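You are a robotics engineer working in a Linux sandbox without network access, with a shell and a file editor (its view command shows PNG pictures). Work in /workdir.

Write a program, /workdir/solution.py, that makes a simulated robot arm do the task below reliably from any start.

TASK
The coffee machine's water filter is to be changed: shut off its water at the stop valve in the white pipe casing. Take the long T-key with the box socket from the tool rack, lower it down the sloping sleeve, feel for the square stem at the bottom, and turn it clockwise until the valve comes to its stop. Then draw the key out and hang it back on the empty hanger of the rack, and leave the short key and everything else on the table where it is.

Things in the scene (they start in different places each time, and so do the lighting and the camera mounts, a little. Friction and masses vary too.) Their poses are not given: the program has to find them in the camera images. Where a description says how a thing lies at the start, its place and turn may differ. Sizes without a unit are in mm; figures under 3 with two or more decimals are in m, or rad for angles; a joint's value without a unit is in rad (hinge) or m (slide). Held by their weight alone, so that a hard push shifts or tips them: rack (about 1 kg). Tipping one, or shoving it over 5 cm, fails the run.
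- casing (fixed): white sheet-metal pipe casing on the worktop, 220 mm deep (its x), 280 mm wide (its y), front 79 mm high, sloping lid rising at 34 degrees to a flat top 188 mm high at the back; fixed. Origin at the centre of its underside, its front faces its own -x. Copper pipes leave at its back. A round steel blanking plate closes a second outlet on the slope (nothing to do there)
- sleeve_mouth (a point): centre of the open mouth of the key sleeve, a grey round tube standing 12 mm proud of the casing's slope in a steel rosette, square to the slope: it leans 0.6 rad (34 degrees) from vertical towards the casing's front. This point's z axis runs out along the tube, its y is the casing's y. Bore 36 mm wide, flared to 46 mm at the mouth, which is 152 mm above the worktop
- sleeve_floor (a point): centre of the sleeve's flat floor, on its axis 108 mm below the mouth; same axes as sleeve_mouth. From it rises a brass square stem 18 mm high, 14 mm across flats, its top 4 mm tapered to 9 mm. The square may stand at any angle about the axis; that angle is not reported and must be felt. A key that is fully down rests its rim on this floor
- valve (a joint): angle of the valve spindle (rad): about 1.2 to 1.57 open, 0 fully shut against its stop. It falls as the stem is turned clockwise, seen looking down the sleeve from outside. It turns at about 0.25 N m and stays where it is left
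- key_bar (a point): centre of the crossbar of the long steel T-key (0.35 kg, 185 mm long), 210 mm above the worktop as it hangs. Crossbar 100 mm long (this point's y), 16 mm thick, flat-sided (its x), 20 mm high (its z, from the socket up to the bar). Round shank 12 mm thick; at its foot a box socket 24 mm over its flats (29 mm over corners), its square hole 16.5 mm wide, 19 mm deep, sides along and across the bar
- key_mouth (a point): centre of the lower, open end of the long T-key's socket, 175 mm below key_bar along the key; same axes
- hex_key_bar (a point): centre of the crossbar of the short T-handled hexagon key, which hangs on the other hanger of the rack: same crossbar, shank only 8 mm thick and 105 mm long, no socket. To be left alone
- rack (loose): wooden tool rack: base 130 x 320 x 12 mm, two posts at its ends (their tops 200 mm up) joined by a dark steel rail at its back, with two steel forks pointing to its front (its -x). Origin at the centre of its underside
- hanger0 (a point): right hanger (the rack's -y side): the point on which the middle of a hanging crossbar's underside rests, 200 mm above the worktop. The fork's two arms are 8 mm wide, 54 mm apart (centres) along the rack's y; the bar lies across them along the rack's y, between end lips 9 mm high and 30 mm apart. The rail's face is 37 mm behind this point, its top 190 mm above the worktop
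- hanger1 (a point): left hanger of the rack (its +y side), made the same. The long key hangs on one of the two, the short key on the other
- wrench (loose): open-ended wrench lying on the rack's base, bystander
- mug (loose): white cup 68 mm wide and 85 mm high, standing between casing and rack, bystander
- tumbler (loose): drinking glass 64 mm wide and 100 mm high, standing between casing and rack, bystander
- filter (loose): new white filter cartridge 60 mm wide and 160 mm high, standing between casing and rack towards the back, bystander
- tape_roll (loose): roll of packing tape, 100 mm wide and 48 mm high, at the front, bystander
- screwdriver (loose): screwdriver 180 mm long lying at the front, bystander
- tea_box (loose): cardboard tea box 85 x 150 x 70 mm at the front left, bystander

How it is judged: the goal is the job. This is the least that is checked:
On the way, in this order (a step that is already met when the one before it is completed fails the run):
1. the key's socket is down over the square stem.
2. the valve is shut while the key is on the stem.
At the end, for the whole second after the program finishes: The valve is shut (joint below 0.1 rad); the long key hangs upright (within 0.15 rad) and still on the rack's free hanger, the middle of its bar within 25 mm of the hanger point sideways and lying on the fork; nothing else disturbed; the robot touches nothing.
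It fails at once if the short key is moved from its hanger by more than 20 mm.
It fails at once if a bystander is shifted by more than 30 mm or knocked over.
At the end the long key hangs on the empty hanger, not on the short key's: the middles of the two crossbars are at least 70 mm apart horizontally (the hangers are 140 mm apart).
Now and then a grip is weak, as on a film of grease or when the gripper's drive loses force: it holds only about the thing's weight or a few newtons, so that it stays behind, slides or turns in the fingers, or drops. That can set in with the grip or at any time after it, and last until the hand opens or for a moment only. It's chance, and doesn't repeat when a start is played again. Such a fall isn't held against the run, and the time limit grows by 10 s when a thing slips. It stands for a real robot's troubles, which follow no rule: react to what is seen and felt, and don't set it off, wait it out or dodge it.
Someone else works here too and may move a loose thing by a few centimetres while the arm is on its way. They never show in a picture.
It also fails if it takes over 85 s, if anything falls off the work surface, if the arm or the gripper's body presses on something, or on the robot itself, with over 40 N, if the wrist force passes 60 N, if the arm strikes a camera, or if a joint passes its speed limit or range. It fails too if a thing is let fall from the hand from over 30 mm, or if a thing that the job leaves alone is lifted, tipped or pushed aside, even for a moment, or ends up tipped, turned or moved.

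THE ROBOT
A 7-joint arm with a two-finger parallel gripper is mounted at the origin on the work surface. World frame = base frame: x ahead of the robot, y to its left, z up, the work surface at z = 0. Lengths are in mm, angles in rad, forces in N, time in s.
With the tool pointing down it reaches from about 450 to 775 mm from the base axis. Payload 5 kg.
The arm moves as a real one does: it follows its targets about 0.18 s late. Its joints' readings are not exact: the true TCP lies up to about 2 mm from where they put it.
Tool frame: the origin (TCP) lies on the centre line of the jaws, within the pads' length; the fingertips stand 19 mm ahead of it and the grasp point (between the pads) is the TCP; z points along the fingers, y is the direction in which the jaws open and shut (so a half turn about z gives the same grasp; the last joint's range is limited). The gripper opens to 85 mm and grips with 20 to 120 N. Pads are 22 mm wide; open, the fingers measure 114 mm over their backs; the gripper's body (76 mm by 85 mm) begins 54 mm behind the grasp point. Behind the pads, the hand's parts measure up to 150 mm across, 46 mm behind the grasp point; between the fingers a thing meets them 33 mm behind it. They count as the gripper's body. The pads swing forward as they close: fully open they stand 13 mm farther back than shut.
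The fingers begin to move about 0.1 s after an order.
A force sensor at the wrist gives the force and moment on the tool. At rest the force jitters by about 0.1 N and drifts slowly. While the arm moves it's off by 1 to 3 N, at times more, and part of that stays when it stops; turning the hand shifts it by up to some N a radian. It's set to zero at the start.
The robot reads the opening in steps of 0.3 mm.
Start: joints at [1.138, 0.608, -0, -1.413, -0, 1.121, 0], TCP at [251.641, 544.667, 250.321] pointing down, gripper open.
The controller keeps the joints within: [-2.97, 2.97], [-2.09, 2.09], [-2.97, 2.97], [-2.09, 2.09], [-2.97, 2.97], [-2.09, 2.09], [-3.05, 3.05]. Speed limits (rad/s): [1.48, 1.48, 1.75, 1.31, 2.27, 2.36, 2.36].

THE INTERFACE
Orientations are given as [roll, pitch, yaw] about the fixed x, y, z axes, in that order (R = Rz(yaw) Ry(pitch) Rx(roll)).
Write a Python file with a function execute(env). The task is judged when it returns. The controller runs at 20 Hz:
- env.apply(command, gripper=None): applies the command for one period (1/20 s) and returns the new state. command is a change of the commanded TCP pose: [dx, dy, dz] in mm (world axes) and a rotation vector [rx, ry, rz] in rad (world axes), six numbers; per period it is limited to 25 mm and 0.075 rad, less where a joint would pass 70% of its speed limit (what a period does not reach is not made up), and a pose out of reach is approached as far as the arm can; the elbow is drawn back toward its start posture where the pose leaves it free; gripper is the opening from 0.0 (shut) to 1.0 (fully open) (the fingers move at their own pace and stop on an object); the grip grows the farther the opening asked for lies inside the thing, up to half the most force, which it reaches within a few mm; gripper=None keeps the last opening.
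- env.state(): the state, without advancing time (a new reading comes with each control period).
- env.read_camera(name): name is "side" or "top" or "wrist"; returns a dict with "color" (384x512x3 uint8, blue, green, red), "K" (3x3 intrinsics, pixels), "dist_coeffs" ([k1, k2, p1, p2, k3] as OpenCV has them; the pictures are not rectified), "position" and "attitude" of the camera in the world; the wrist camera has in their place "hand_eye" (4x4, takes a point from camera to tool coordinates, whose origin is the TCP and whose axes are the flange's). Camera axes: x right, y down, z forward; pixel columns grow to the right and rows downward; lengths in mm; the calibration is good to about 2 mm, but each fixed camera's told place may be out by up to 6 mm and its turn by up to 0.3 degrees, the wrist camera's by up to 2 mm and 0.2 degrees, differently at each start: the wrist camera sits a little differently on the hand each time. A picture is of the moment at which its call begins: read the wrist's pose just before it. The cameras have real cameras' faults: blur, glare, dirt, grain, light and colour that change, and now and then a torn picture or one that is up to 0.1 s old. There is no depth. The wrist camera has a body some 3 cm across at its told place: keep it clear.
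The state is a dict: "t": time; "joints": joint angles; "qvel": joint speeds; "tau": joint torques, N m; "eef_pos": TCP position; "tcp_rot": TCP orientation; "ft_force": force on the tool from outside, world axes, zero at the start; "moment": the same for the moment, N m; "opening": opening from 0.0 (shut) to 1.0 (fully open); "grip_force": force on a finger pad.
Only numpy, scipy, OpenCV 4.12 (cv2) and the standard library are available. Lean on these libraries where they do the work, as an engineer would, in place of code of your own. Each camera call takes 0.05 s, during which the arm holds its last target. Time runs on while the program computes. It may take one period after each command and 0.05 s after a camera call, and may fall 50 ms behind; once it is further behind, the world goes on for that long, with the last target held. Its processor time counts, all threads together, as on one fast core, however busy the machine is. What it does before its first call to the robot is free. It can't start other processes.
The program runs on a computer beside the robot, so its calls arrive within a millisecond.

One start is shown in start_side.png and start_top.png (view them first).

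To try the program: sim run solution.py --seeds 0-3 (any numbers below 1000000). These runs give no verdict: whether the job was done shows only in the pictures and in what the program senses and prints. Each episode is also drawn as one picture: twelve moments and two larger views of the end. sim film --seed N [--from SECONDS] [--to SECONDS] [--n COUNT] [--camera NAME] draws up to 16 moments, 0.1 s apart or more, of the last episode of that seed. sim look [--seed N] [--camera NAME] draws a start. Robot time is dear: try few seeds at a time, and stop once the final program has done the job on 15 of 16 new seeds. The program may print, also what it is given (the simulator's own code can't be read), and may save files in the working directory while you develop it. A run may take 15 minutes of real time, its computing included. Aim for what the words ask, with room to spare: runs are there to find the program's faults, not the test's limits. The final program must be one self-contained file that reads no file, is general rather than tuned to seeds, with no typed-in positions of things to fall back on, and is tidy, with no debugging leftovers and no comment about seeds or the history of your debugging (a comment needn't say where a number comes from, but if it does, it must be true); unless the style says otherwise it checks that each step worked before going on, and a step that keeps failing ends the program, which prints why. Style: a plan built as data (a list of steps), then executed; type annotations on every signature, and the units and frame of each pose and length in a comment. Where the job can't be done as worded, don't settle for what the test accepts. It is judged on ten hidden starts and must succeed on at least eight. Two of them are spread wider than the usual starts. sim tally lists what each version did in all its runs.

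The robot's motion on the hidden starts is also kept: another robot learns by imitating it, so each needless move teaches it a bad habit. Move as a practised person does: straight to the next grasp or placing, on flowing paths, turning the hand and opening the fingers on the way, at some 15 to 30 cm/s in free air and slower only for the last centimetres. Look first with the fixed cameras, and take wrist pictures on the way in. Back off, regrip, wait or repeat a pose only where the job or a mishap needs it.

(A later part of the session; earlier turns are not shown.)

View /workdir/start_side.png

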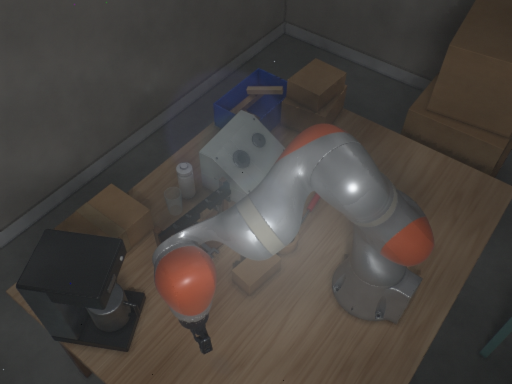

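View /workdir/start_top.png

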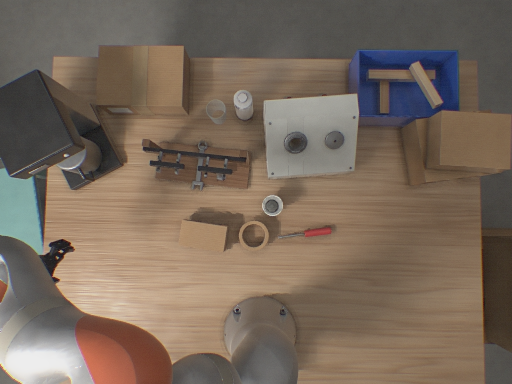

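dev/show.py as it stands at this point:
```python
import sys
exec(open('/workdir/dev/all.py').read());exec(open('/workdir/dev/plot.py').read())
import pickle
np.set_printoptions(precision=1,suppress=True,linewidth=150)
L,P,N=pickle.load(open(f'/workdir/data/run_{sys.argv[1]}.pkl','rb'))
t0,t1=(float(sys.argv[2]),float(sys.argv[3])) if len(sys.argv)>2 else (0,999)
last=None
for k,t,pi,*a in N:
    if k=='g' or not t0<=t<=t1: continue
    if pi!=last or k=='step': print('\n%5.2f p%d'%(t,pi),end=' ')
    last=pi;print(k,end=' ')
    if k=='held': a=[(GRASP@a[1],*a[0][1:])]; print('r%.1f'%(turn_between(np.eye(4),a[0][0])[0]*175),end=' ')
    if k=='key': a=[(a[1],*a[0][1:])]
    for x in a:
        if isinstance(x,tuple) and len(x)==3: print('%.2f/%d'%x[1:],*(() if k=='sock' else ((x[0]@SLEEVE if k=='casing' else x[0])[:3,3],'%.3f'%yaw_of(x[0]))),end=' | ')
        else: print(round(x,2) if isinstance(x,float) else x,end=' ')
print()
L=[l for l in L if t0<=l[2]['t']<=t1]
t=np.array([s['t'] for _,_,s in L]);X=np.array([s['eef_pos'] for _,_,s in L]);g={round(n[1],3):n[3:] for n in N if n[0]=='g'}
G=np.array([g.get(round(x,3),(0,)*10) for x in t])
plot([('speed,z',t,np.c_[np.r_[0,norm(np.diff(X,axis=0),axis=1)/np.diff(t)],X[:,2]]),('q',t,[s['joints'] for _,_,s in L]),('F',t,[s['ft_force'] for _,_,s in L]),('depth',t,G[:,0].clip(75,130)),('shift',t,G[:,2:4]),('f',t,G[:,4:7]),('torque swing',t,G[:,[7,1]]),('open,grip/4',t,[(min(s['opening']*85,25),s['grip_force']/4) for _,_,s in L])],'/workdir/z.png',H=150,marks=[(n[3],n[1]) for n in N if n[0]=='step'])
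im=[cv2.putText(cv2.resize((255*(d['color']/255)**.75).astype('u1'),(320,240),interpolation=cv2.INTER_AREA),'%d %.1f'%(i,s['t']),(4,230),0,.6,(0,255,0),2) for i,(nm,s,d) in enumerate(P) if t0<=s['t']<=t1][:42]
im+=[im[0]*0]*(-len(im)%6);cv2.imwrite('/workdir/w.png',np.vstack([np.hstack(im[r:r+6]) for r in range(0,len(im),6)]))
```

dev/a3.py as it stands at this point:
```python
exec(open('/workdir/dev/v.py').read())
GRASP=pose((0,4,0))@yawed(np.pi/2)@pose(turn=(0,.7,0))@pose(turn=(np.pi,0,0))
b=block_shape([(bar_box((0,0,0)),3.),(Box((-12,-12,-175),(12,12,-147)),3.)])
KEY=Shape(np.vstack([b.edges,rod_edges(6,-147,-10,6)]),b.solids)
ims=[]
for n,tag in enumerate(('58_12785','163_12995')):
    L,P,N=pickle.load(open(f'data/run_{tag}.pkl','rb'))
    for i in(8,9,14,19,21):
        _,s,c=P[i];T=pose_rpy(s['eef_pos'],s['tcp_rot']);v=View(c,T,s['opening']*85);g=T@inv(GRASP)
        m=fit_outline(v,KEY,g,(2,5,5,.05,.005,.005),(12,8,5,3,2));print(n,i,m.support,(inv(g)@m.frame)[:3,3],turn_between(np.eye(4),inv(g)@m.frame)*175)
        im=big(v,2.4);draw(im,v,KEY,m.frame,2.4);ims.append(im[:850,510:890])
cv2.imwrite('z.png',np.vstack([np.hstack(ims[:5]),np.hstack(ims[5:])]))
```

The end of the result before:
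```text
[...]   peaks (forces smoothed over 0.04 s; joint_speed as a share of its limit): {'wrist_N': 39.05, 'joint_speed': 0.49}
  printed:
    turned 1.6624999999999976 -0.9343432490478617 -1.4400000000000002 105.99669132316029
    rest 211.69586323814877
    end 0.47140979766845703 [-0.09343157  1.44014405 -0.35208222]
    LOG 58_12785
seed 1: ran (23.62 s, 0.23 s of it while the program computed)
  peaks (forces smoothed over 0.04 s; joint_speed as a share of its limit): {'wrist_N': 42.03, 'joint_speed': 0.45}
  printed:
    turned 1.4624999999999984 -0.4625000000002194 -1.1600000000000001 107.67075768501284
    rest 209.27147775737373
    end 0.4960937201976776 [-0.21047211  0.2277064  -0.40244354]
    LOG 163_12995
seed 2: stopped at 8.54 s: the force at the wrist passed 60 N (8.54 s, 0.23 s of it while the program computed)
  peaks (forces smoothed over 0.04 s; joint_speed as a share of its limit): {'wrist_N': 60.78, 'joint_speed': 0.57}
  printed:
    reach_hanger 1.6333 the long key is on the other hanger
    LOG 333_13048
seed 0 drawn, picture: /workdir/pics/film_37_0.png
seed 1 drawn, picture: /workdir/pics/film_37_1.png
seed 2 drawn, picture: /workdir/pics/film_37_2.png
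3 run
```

```bash
cd /workdir; python3 dev/show.py 333_13048; cp z.png z0.png; cp w.png w0.png; python3 dev/show.py 58_12785
```

View /workdir/z.png

View /workdir/w0.png

View /workdir/z0.png

```text

 0.00 p-1 step survey 
 0.00 p0 top 0.73/305 [501.6 204.3  -0. ] -0.511 | 0.74/129 [ 578.4 -262.9   -0.1] -0.161 | ev 0.52 0.79 
 0.00 p0 step reach_hanger 
 0.88 p1 rack 0.00/5 [501.6 204.3  -0. ] -0.511 | 
 1.13 p2 rack 0.85/13 [500.3 206.2  -0.1] -0.517 | 
 1.38 p3 rack 0.70/31 [495.  195.8  -0. ] -0.515 | 
 1.63 p4 rack 0.42/83 [491.6 197.7  -0.1] -0.523 | sock -1 0.11/58 | sock 1 0.39/58 | key 0.29/119 [  0.9 -72.9 210. ] -0.007 | 
 1.63 p4 step reach_hanger 
 1.88 p5 rack 0.37/147 [492.2 198.    0.3] -0.523 | 
 2.13 p6 rack 0.50/177 [493.4 199.2   0.7] -0.528 | sock -1 0.13/58 | sock 1 0.00/0 | key 0.40/50 [  2.5  70.9 210. ] 0.001 | 
 2.38 p7 rack 0.56/200 [492.8 200.    0.5] -0.517 | sock -1 0.21/46 | sock 1 0.00/0 | key 0.57/62 [ -0.1  71.9 210. ] -0.009 | 
 2.63 p8 rack 0.62/227 [493.1 200.7   0.7] -0.523 | sock -1 0.26/45 | sock 1 0.00/0 | key 0.45/87 [ -0.1  72.3 210. ] -0.002 | 
 2.88 p9 rack 0.60/230 [492.9 201.2   1. ] -0.521 | sock -1 0.36/56 | sock 1 0.24/14 | key 0.40/116 [ -0.   69.5 210. ] -0.004 | 
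 3.13 p10 rack 0.62/219 [492.9 201.8   0.9] -0.521 | sock -1 0.45/22 | sock 1 0.53/33 | key 0.39/139 [ -0.   71.1 210. ] -0.001 | 
 3.63 p10 step grip_key 
 4.03 p10 step carry_to_sleeve 
 4.53 p11 held r-1.1 0.50/94 [ 0.5 -1.3  1.4] -0.000 | casing 0.00/0 [ 562.3 -208.7  152. ] -0.161 | 
 4.78 p12 held r-0.6 0.53/94 [ 0.5 -1.1  1.1] -0.000 | casing 0.87/39 [ 550.5 -215.9  152.7] -0.160 | 
 5.03 p13 held r1.8 0.49/94 [ 0.5 -0.3  0.9] -0.000 | casing 0.66/81 [ 550.7 -217.6  152.9] -0.162 | 
 5.28 p14 held r3.9 0.54/94 [0.2 0.2 0.5] 0.000 | casing 0.67/105 [ 550.7 -220.7  152.8] -0.162 | 
 5.53 p15 held r-1.1 0.58/94 [ 0.6 -0.8  1.1] -0.000 | casing 0.65/111 [ 550.6 -221.5  152.3] -0.163 | 
 5.78 p16 held r-1.0 0.54/94 [ 0.5 -0.6  1.2] -0.000 | casing 0.65/115 [ 551.  -221.5  152. ] -0.164 | 
 6.03 p17 held r-1.1 0.62/94 [ 0.3 -0.7  1.2] -0.000 | casing 0.66/118 [ 551.4 -220.7  152. ] -0.164 | 
 6.28 p18 held r2.2 0.56/94 [ 0.3 -0.4  1.5] -0.000 | casing 0.69/121 [ 551.6 -219.4  151.9] -0.165 | 
 6.53 p19 held r-0.3 0.59/94 [ 0.2 -0.5  0.7] 0.000 | casing 0.71/123 [ 552.4 -217.9  151.9] -0.167 | 
 6.78 p20 held r-0.3 0.55/94 [ 0.1 -0.6  0.9] -0.000 | casing 0.74/116 [ 552.8 -216.8  151.9] -0.167 | 
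 7.03 p21 held r-0.5 0.70/94 [ 0.3 -1.2  1.1] -0.000 | casing 0.75/111 [ 553.6 -215.8  151.9] -0.168 | 
 7.28 p22 held r0.6 0.73/92 [ 0.1 -1.4  1.3] 0.000 | casing 0.73/124 [ 554.2 -215.5  151.7] -0.168 | 
 7.53 p23 held r0.5 0.73/92 [ 0.1 -1.5  0.9] 0.000 | casing 0.78/119 [ 555.  -215.5  151.4] -0.169 | 
 7.78 p24 held r0.9 0.66/92 [ 0.1 -1.7  1. ] 0.000 | casing 0.78/81 [ 555.7 -215.4  151.3] -0.169 | 
 8.03 p25 held r0.8 0.64/92 [ 0.  -1.8  0.7] 0.000 | casing 0.73/61 [ 556.4 -214.1  150.7] -0.169 | 
 8.28 p26 held r0.3 0.63/92 [-0.  -2.1  0.6] 0.000 | casing 0.78/62 [ 556.1 -213.7  150.6] -0.169 | 

 0.00 p-1 step survey 
 0.00 p0 top 0.63/313 [546.9 195.    0. ] -0.053 | 0.76/150 [ 533.6 -158.1   -0.1] -0.183 | ev 0.31 0.38 
 0.00 p0 step reach_hanger 
 1.06 p1 rack 0.62/14 [539.9 187.    0.2] -0.065 | 
 1.31 p2 rack 0.53/44 [539.8 186.4  -0. ] -0.080 | 
 1.56 p3 rack 0.41/96 [542.6 191.1   0. ] -0.069 | 
 1.81 p4 rack 0.36/154 [540.5 189.4  -0.1] -0.086 | 
 2.06 p5 rack 0.41/168 [540.2 187.7  -0.2] -0.072 | 
 2.31 p6 rack 0.50/177 [540.5 188.9  -0.4] -0.060 | sock -1 0.47/58 | sock 1 0.00/0 | key 0.40/167 [  1.5 -72.2 210. ] 0.015 | 
 2.56 p7 rack 0.62/153 [540.8 189.9  -0.1] -0.062 | sock -1 0.46/47 | sock 1 0.00/0 | key 0.42/154 [  1.4 -71.2 210. ] 0.020 | 
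 2.81 p8 rack 0.59/146 [540.9 190.7   0.4] -0.065 | sock -1 0.34/29 | sock 1 0.00/0 | key 0.40/150 [  1.4 -71.2 210. ] 0.021 | 
 3.06 p9 rack 0.57/142 [540.9 190.8   0.3] -0.065 | sock -1 0.64/24 | sock 1 0.00/0 | key 0.46/148 [  1.5 -71.5 210. ] 0.022 | 
 3.31 p10 rack 0.56/148 [540.4 190.4   0.3] -0.059 | sock -1 0.56/26 | sock 1 0.00/0 | key 0.45/141 [  1.4 -71.6 210. ] 0.023 | 
 3.56 p11 rack 0.61/140 [540.4 190.5   0.4] -0.058 | sock -1 0.50/28 | sock 1 0.00/0 | key 0.45/136 [  1.3 -71.4 210. ] 0.022 | 
 3.81 p12 rack 0.58/145 [540.7 190.9   0.5] -0.062 | sock -1 0.40/32 | sock 1 0.00/0 | key 0.42/138 [  1.6 -71.2 210. ] 0.027 | 
 4.06 p13 rack 0.55/138 [540.5 191.1   0.4] -0.062 | sock -1 0.39/30 | sock 1 0.00/0 | key 0.36/148 [  1.5 -71.4 210. ] 0.021 | 
 4.46 p13 step grip_key 
 4.86 p13 step carry_to_sleeve 
 5.36 p14 held r0.9 0.56/94 [ 0.1 -0.1 -0.4] 0.000 | casing 0.80/22 [ 512.1 -102.2  152. ] -0.185 | 
 5.61 p15 held r0.7 0.60/94 [ 0.1  0.2 -0.4] 0.000 | casing 0.72/48 [ 511.1 -108.3  152.5] -0.185 | 
 5.86 p16 held r0.7 0.59/94 [ 0.2  0.3 -0.2] 0.000 | casing 0.80/64 [ 511.4 -108.1  152.4] -0.186 | 
 6.11 p17 held r0.6 0.69/94 [-0.   0.5 -0. ] -0.000 | casing 0.84/66 [ 512.1 -108.3  151.9] -0.186 | 
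 6.36 p18 held r0.3 0.65/94 [0.1 0.5 0.1] -0.000 | casing 0.80/64 [ 512.7 -108.5  151.6] -0.186 | 
 6.61 p19 held r0.1 0.60/94 [0.1 0.7 0.2] -0.000 | casing 0.72/77 [ 512.6 -108.8  151.7] -0.186 | 
 6.86 p20 held r0.1 0.63/94 [-0.   0.7  0.5] -0.000 | casing 0.73/87 [ 512.7 -108.7  151.6] -0.185 | 
 7.11 p21 held r-0.5 0.71/94 [-0.1  0.8 -0.3] -0.000 | casing 0.75/82 [ 512.8 -108.8  151.5] -0.185 | 
 7.36 p22 held r0.3 0.66/94 [-0.1  0.7 -0.6] 0.000 | casing 0.82/61 [ 513.3 -108.4  151.4] -0.186 | 
 7.61 p23 held r-0.3 0.57/95 [ 0.   0.3 -0.7] 0.000 | casing 0.81/52 [ 513.3 -107.1  151.2] -0.185 | 
 7.86 p24 held r0.4 0.59/95 [-0.   1.  -0.4] -0.000 | casing 0.80/56 [ 513.9 -106.5  151.1] -0.187 | 
 8.11 p25 held r0.2 0.63/95 [-0.   1.2 -0.2] 0.000 | casing 0.84/60 [ 514.2 -106.8  150.9] -0.188 | 
 8.26 p25 step lower_key 
10.01 p25 step seat_socket 
13.01 p25 step shut_valve 
15.61 p25 step draw_out 
16.96 p25 step carry_to_rack 
16.96 p26 held r0.7 0.58/95 [-0.1 -0.2 -1.1] 0.000 | rack 0.50/219 [541.4 191.4   1.1] -0.064 | 
17.21 p27 held r0.3 0.47/95 [ 0.1  0.7 -0.3] 0.000 | rack 0.54/241 [541.  191.8   1.1] -0.063 | 
17.46 p28 held r-1.1 0.37/95 [0.2 0.1 0.5] 0.000 | rack 0.55/258 [540.5 191.9   1.4] -0.066 | 
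17.71 p29 held r-0.2 0.50/95 [0.1 0.4 0.4] 0.000 | rack 0.59/250 [539.9 192.3   1.4] -0.065 | 
17.96 p30 held r0.7 0.65/95 [0.2 0.5 0.2] 0.000 | rack 0.57/239 [539.3 191.9   1.6] -0.063 | 
18.21 p31 held r1.0 0.68/95 [0.  0.3 0.1] 0.000 | rack 0.56/215 [539.2 192.4   1.7] -0.064 | 
18.46 p32 held r0.6 0.65/94 [0.1 0.2 0.3] 0.000 | rack 0.58/202 [539.  192.5   1.6] -0.065 | 
18.71 p33 held r0.8 0.65/94 [0.1 0.4 0.3] 0.000 | rack 0.56/179 [538.9 191.7   1.6] -0.064 | 
18.96 p34 held r1.0 0.62/94 [-0.1  0.7  0.5] 0.000 | rack 0.39/178 [539.1 191.4   1.9] -0.072 | 
19.21 p35 held r0.4 0.44/94 [0.  0.4 0.5] 0.000 | rack 0.55/188 [539.3 190.9   1.8] -0.070 | 
19.46 p36 held r1.6 0.51/94 [-0.1  0.5  0.2] 0.000 | rack 0.42/130 [540.1 191.1   1.5] -0.073 | 
19.71 p37 held r1.2 0.52/94 [-0.1  0.4  0.2] 0.000 | rack 0.59/104 [539.9 191.1   1.4] -0.064 | 
19.96 p38 held r1.1 0.49/94 [0.1 0.5 0.3] 0.000 | rack 0.49/79 [540.2 190.8   1.4] -0.067 | 
20.26 p38 step hang_key 
20.86 p38 step let_go
```

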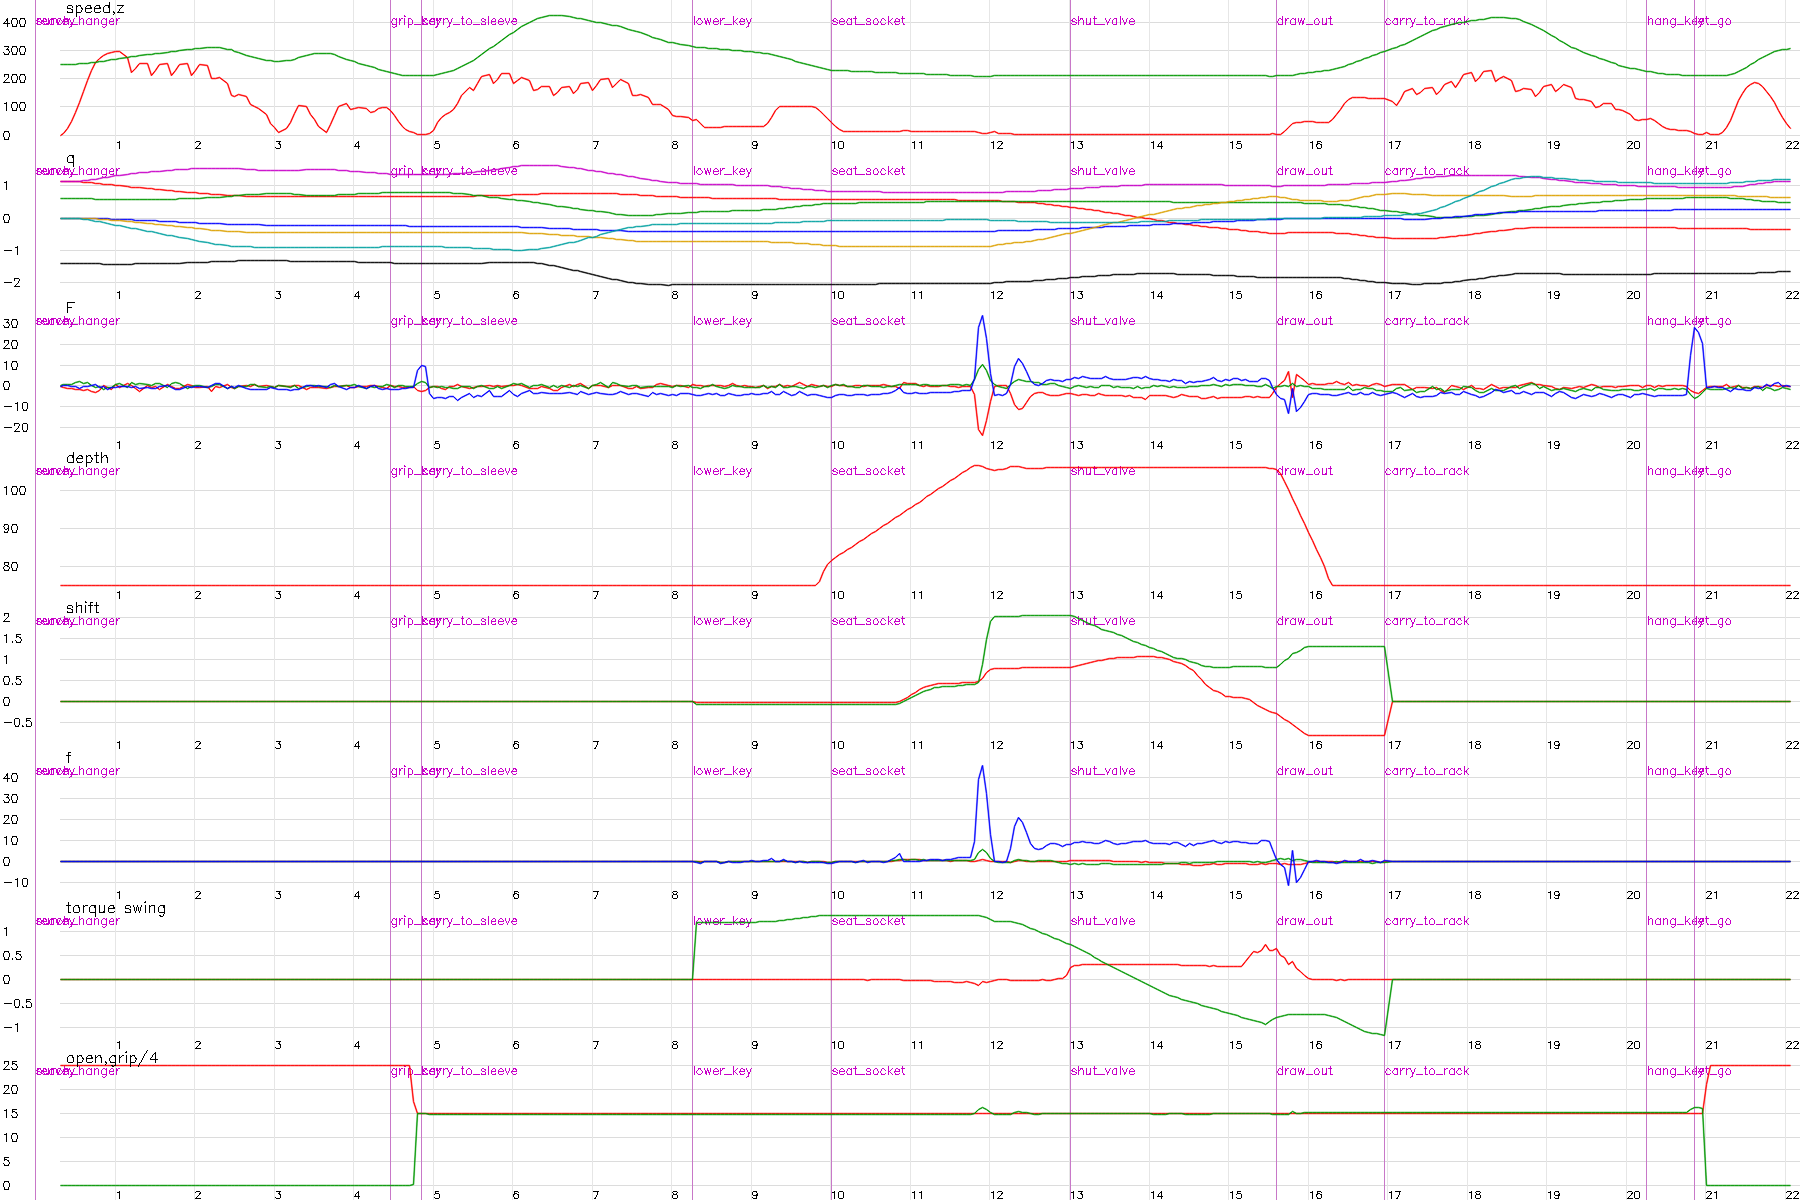

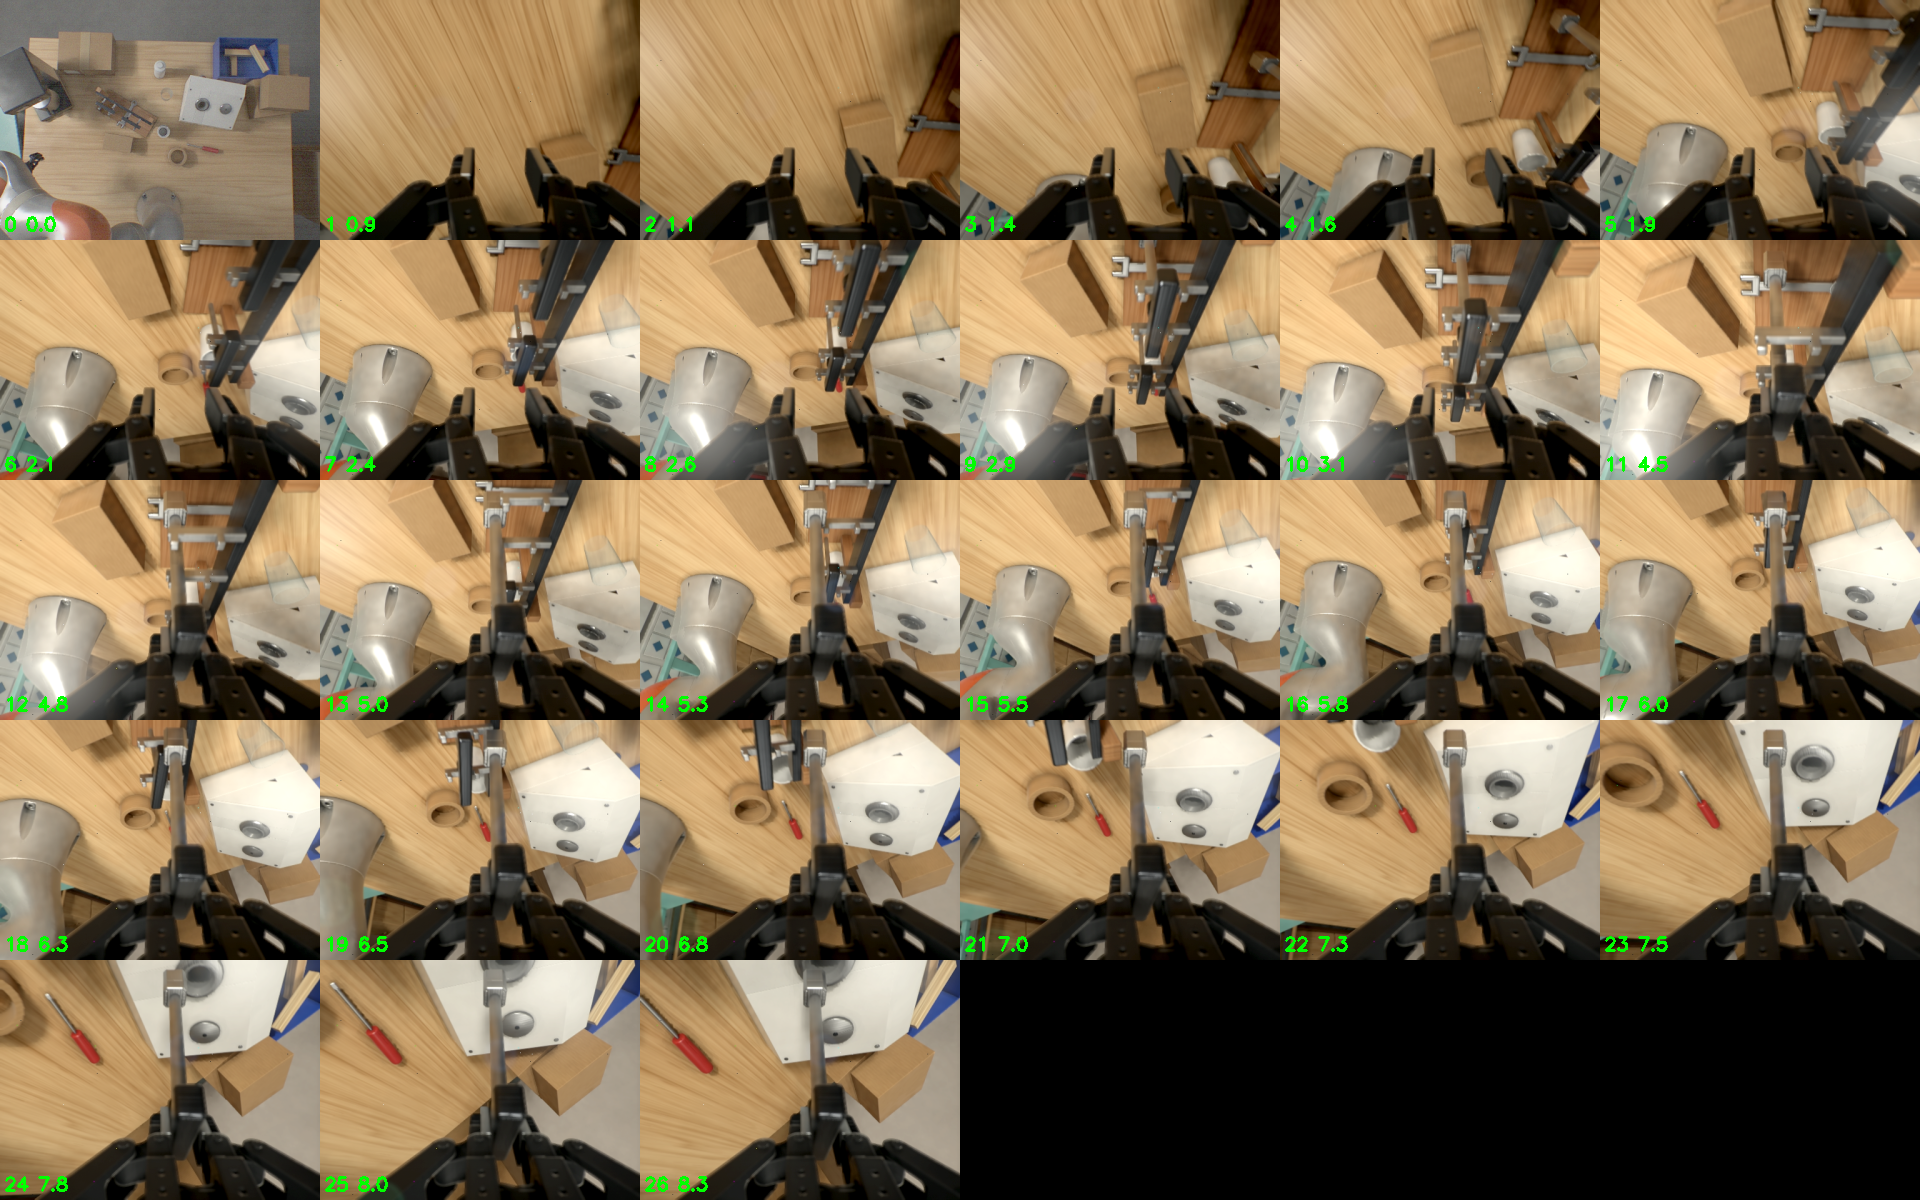

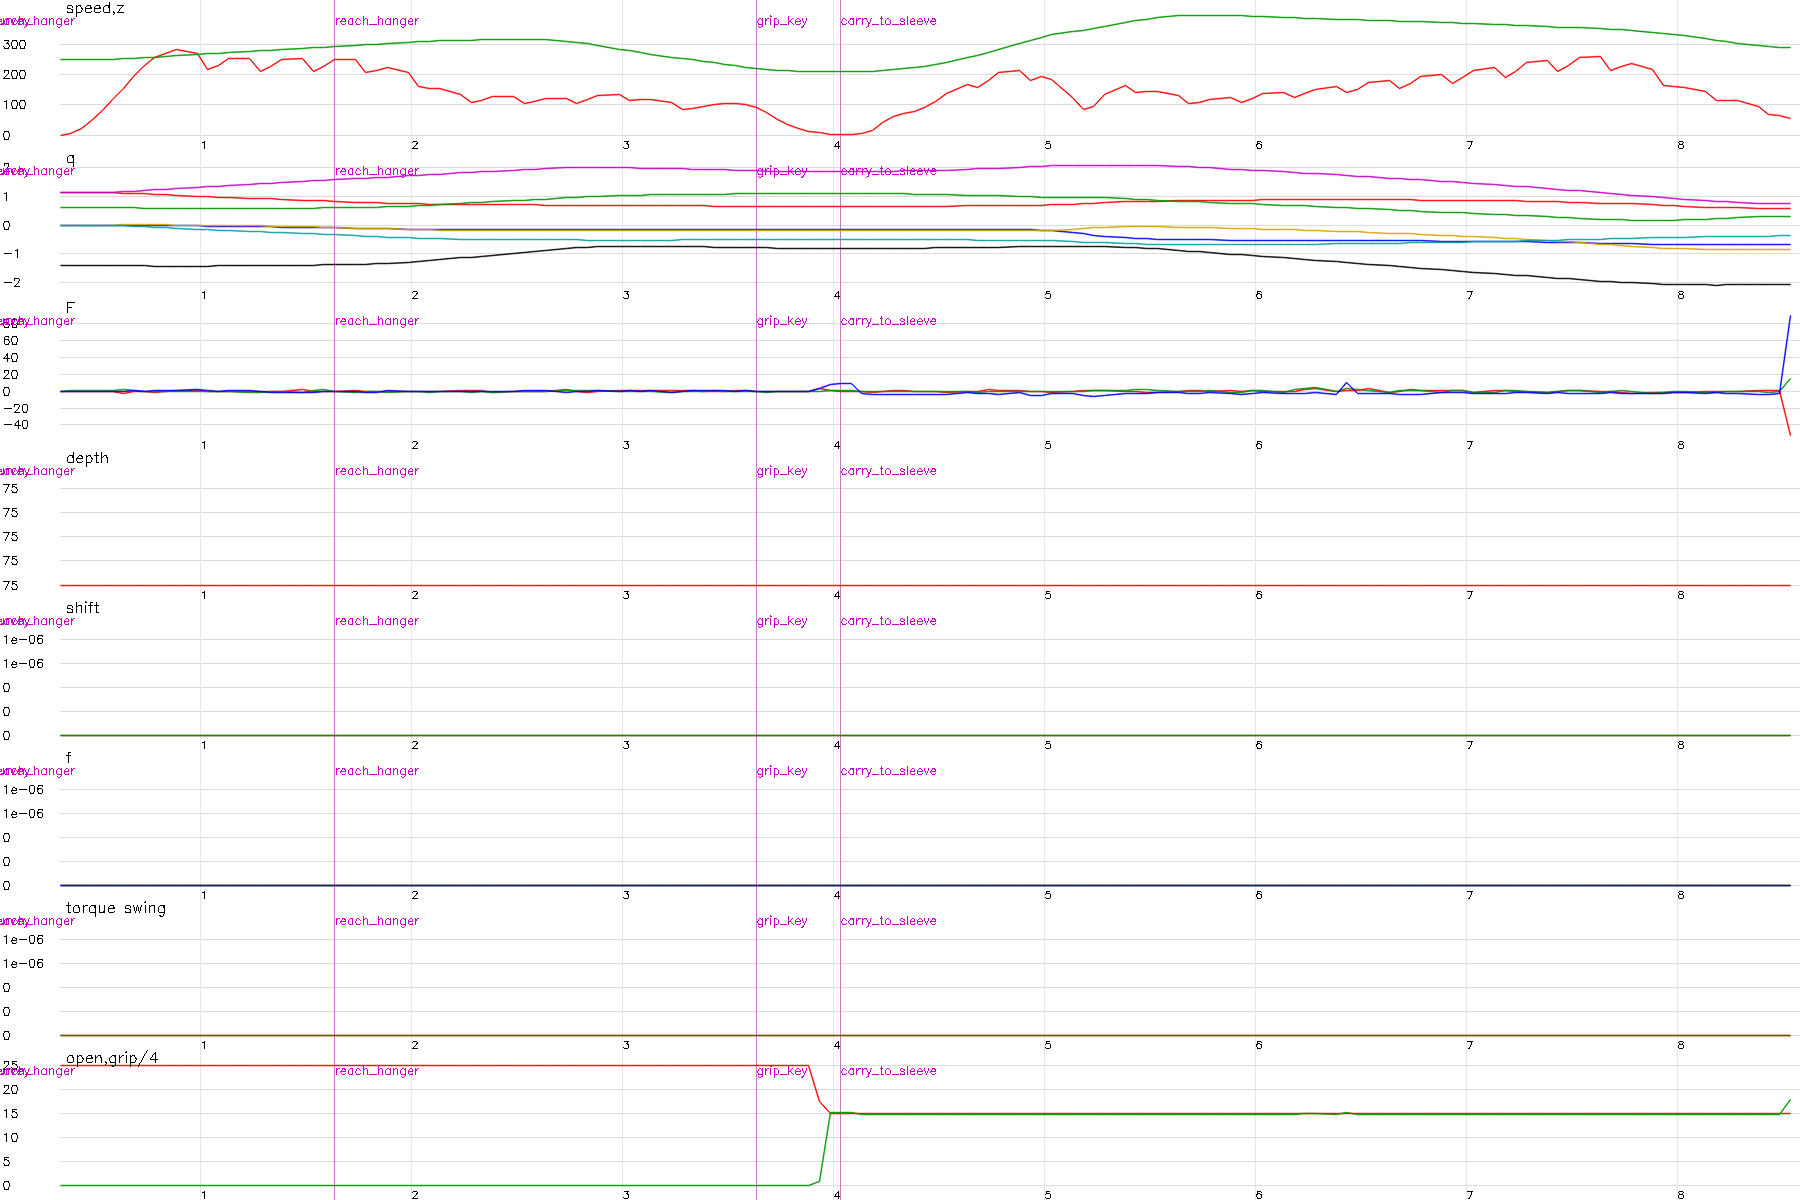

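```bash
cd /workdir; cat > dev/s1.py <<'E'
import numpy as np
rng=np.random.default_rng(0)
def sim(K,v0,lead,ki,wall,back):
    x=xp=0;d=0;c=[0,0];feed=v0;out=[]
    for k in range(90):
        F=max(0,K*(x-wall))+rng.normal()*.4;out.append(F)
        if F>4:
            if feed>3: d-=back*feed
            feed=ki*(9-F)
        else: feed=min(v0,max(feed,0)+20*.05)
        d+=feed*.05;c.append(d+lead*feed)
        x,xp=x+.035*(c[-1]-x)+.135*(c[-2]-x)+.41*(x-xp),x
    o=np.array(out);i=np.argmax(o>4);return o.max(),o[i:].min(),(abs(o[i:]-9)>4).sum()
for v0 in(14,8):
 for lead in(.1,.13):
  for ki in(.28,.15,.1):
   for back in(0,.05,.1):
    print(v0,lead,ki,back,*[np.mean([sim(K,v0,lead,ki,8+w,back) for w in np.linspace(0,.7,8)],0).round(1) for K in(8,25,50)])
E
python3 dev/s1.py | grep -E '^(8|14 0.1 0.28 0 )'; cat > dev/s2.py <<'E'
exec(open('/workdir/dev/all.py').read());import pickle,sys,glob
np.set_printoptions(precision=2,suppress=True,linewidth=150)
def hide(side):
    o=np.array([0,70*side,210]);return [Box(tuple(b.low-o),tuple(b.high-o)) for b in RACKS[(-1,1)].solids]
for tag,true in(('58_12785',-1),('163_12995',1),('333_13048',1)):
    L,P,N=pickle.load(open(f'data/run_{tag}.pkl','rb'));tg=[n[1] for n in N if n[0]=='step' and n[3]=='grip_key'][0]
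    for n in N:
        if n[0]=='rack' and n[1]<tg and n[3][2]>60:
            _,s,c=P[n[2]];v=View(c,pose_rpy(s['eef_pos'],s['tcp_rot']),s['opening']*85);print(n[2],'%.2f'%n[3][1],end=' ')
            for side in(true,-true):
                K=n[3][0]@pose((0,70*side,210));h=tuple(hide(side));o=[]
                for sh in(Shape(rod_edges(6,-146,-25,4),h),Shape(rod_edges(4,-100,-25,3),h),key_shape(-145,-175,h)):
                    m=fit_outline(v,sh,K,(2,1,1,0,0,0),(4,3,2));o.append('%.2f/%2d'%(m.support,m.samples))
                print('|',*o,end=' ')
            print()
    print()
E
python3 dev/s2.py
```

```text
14 0.1 0.28 0 [16.2  7.2  6.1] [34.   0.6 12.1] [58.7 -0.8 43.8]
8 0.1 0.28 0 [11.4  6.1  0.1] [21.9  4.4  6.8] [36.  -0.4 42.1]
8 0.1 0.28 0.05 [10.   5.2  0.4] [20.6  2.   7.9] [31.9 -0.6 43.4]
8 0.1 0.28 0.1 [10.1  4.9  1.5] [17.4 -0.1 11.2] [30.8 -0.9 57.8]
8 0.1 0.15 0 [11.   5.7  0.4] [22.3  7.1  6.2] [37.3 -0.1 14.9]
8 0.1 0.15 0.05 [9.8 5.2 0.6] [20.8  4.9  5.5] [32.9 -0.3 17.2]
8 0.1 0.15 0.1 [9.5 3.8 5.1] [17.4  0.4 10.9] [29.5 -0.6 39.2]
8 0.1 0.1 0 [10.9  5.4  0.2] [22.7  7.   8.6] [38.2  4.   9.8]
8 0.1 0.1 0.05 [9.9 5.5 0.4] [19.8  6.1  5. ] [33.5 -0.1 12.2]
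8 0.1 0.1 0.1 [9.3 3.7 8.1] [17.7  1.3 11.5] [29.5 -0.5 31.2]
8 0.13 0.28 0 [10.5  5.8  0.2] [21.   3.6  6.9] [33.8 -0.6 41.5]
8 0.13 0.28 0.05 [10.   5.7  0.1] [18.7  0.3  8.8] [31.4 -0.9 52.4]
8 0.13 0.28 0.1 [9.9 3.5 5.4] [17.9 -0.4 16. ] [33.9 -0.9 60.2]
8 0.13 0.15 0 [10.5  5.8  0.2] [21.2  6.4  5. ] [35.8 -0.3 14.2]
8 0.13 0.15 0.05 [9.7 4.9 1.5] [18.9  2.5  7. ] [31.8 -0.5 19.9]
8 0.13 0.15 0.1 [9.6 3.2 8.8] [17.1 -0.3 14.5] [30.4 -0.8 50.6]
8 0.13 0.1 0 [9.9 5.2 0.4] [21.4  7.4  6.1] [36.6  1.8 12.8]
8 0.13 0.1 0.05 [9.4 4.8 2.6] [19.5  3.2  7. ] [32.  -0.3 16.1]
8 0.13 0.1 0.1 [ 9.   2.8 13.2] [17.5 -0.3 15.1] [29.8 -0.5 42.4]
3 0.41 | 0.53/45 0.25/30 0.36/52 | 0.13/55 0.18/43 0.17/52 
4 0.36 | 0.58/52 0.56/39 0.28/52 | 0.36/53 0.09/43 0.07/52 
5 0.41 | 0.64/51 0.54/37 0.39/52 | 0.66/16 0.62/23 0.00/ 0 
6 0.50 | 0.68/47 0.54/34 0.39/52 | 0.00/ 0 0.00/ 0 0.00/ 0 
7 0.62 | 0.66/45 0.52/27 0.50/41 | 0.00/ 0 0.00/ 0 0.00/ 0 
8 0.59 | 0.68/45 0.57/30 0.59/23 | 0.00/ 0 0.00/ 0 0.00/ 0 
9 0.57 | 0.73/36 0.43/27 0.58/21 | 0.00/ 0 0.00/ 0 0.00/ 0 
10 0.56 | 0.66/44 0.57/28 0.52/20 | 0.00/ 0 0.00/ 0 0.00/ 0 
11 0.61 | 0.63/43 0.54/24 0.46/22 | 0.00/ 0 0.00/ 0 0.00/ 0 
12 0.58 | 0.67/45 0.57/26 0.43/26 | 0.00/ 0 0.00/ 0 0.00/ 0 
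13 0.55 | 0.70/47 0.55/31 0.44/24 | 0.00/ 0 0.00/ 0 0.00/ 0 

3 0.41 | 0.79/57 0.45/45 0.45/52 | 0.00/ 8 0.00/ 0 0.25/52 
4 0.35 | 0.23/53 0.31/39 0.34/52 | 0.34/16 0.00/ 0 0.22/52 
5 0.51 | 0.87/50 0.55/35 0.36/52 | 0.44/52 0.80/38 0.25/52 
6 0.53 | 0.84/48 0.55/34 0.38/43 | 0.42/47 0.85/39 0.20/52 
7 0.68 | 0.83/45 0.56/31 0.36/33 | 0.31/36 0.69/34 0.17/39 
8 0.66 | 0.82/47 0.61/31 0.62/36 | 0.29/31 0.94/15 0.42/22 

4 0.42 | 0.90/41 0.65/23 0.35/52 | 0.62/55 0.69/43 0.12/52 
5 0.37 | 0.87/17 0.64/22 0.00/ 0 | 0.35/51 0.53/36 0.17/52 
6 0.50 | 0.00/ 0 0.00/ 0 0.00/ 0 | 0.42/50 0.86/36 0.12/52 
7 0.56 | 0.00/ 5 0.00/ 6 0.00/ 0 | 0.50/49 0.96/36 0.19/40 
8 0.62 | 0.00/11 0.52/15 0.00/ 0 | 0.53/45 0.96/37 0.28/41 
9 0.60 | 0.77/33 0.49/23 0.00/11 | 0.28/30 0.93/31 0.39/52 
10 0.62 | 0.75/44 0.45/27 0.48/27 | 0.31/29 0.59/16 0.59/16
```

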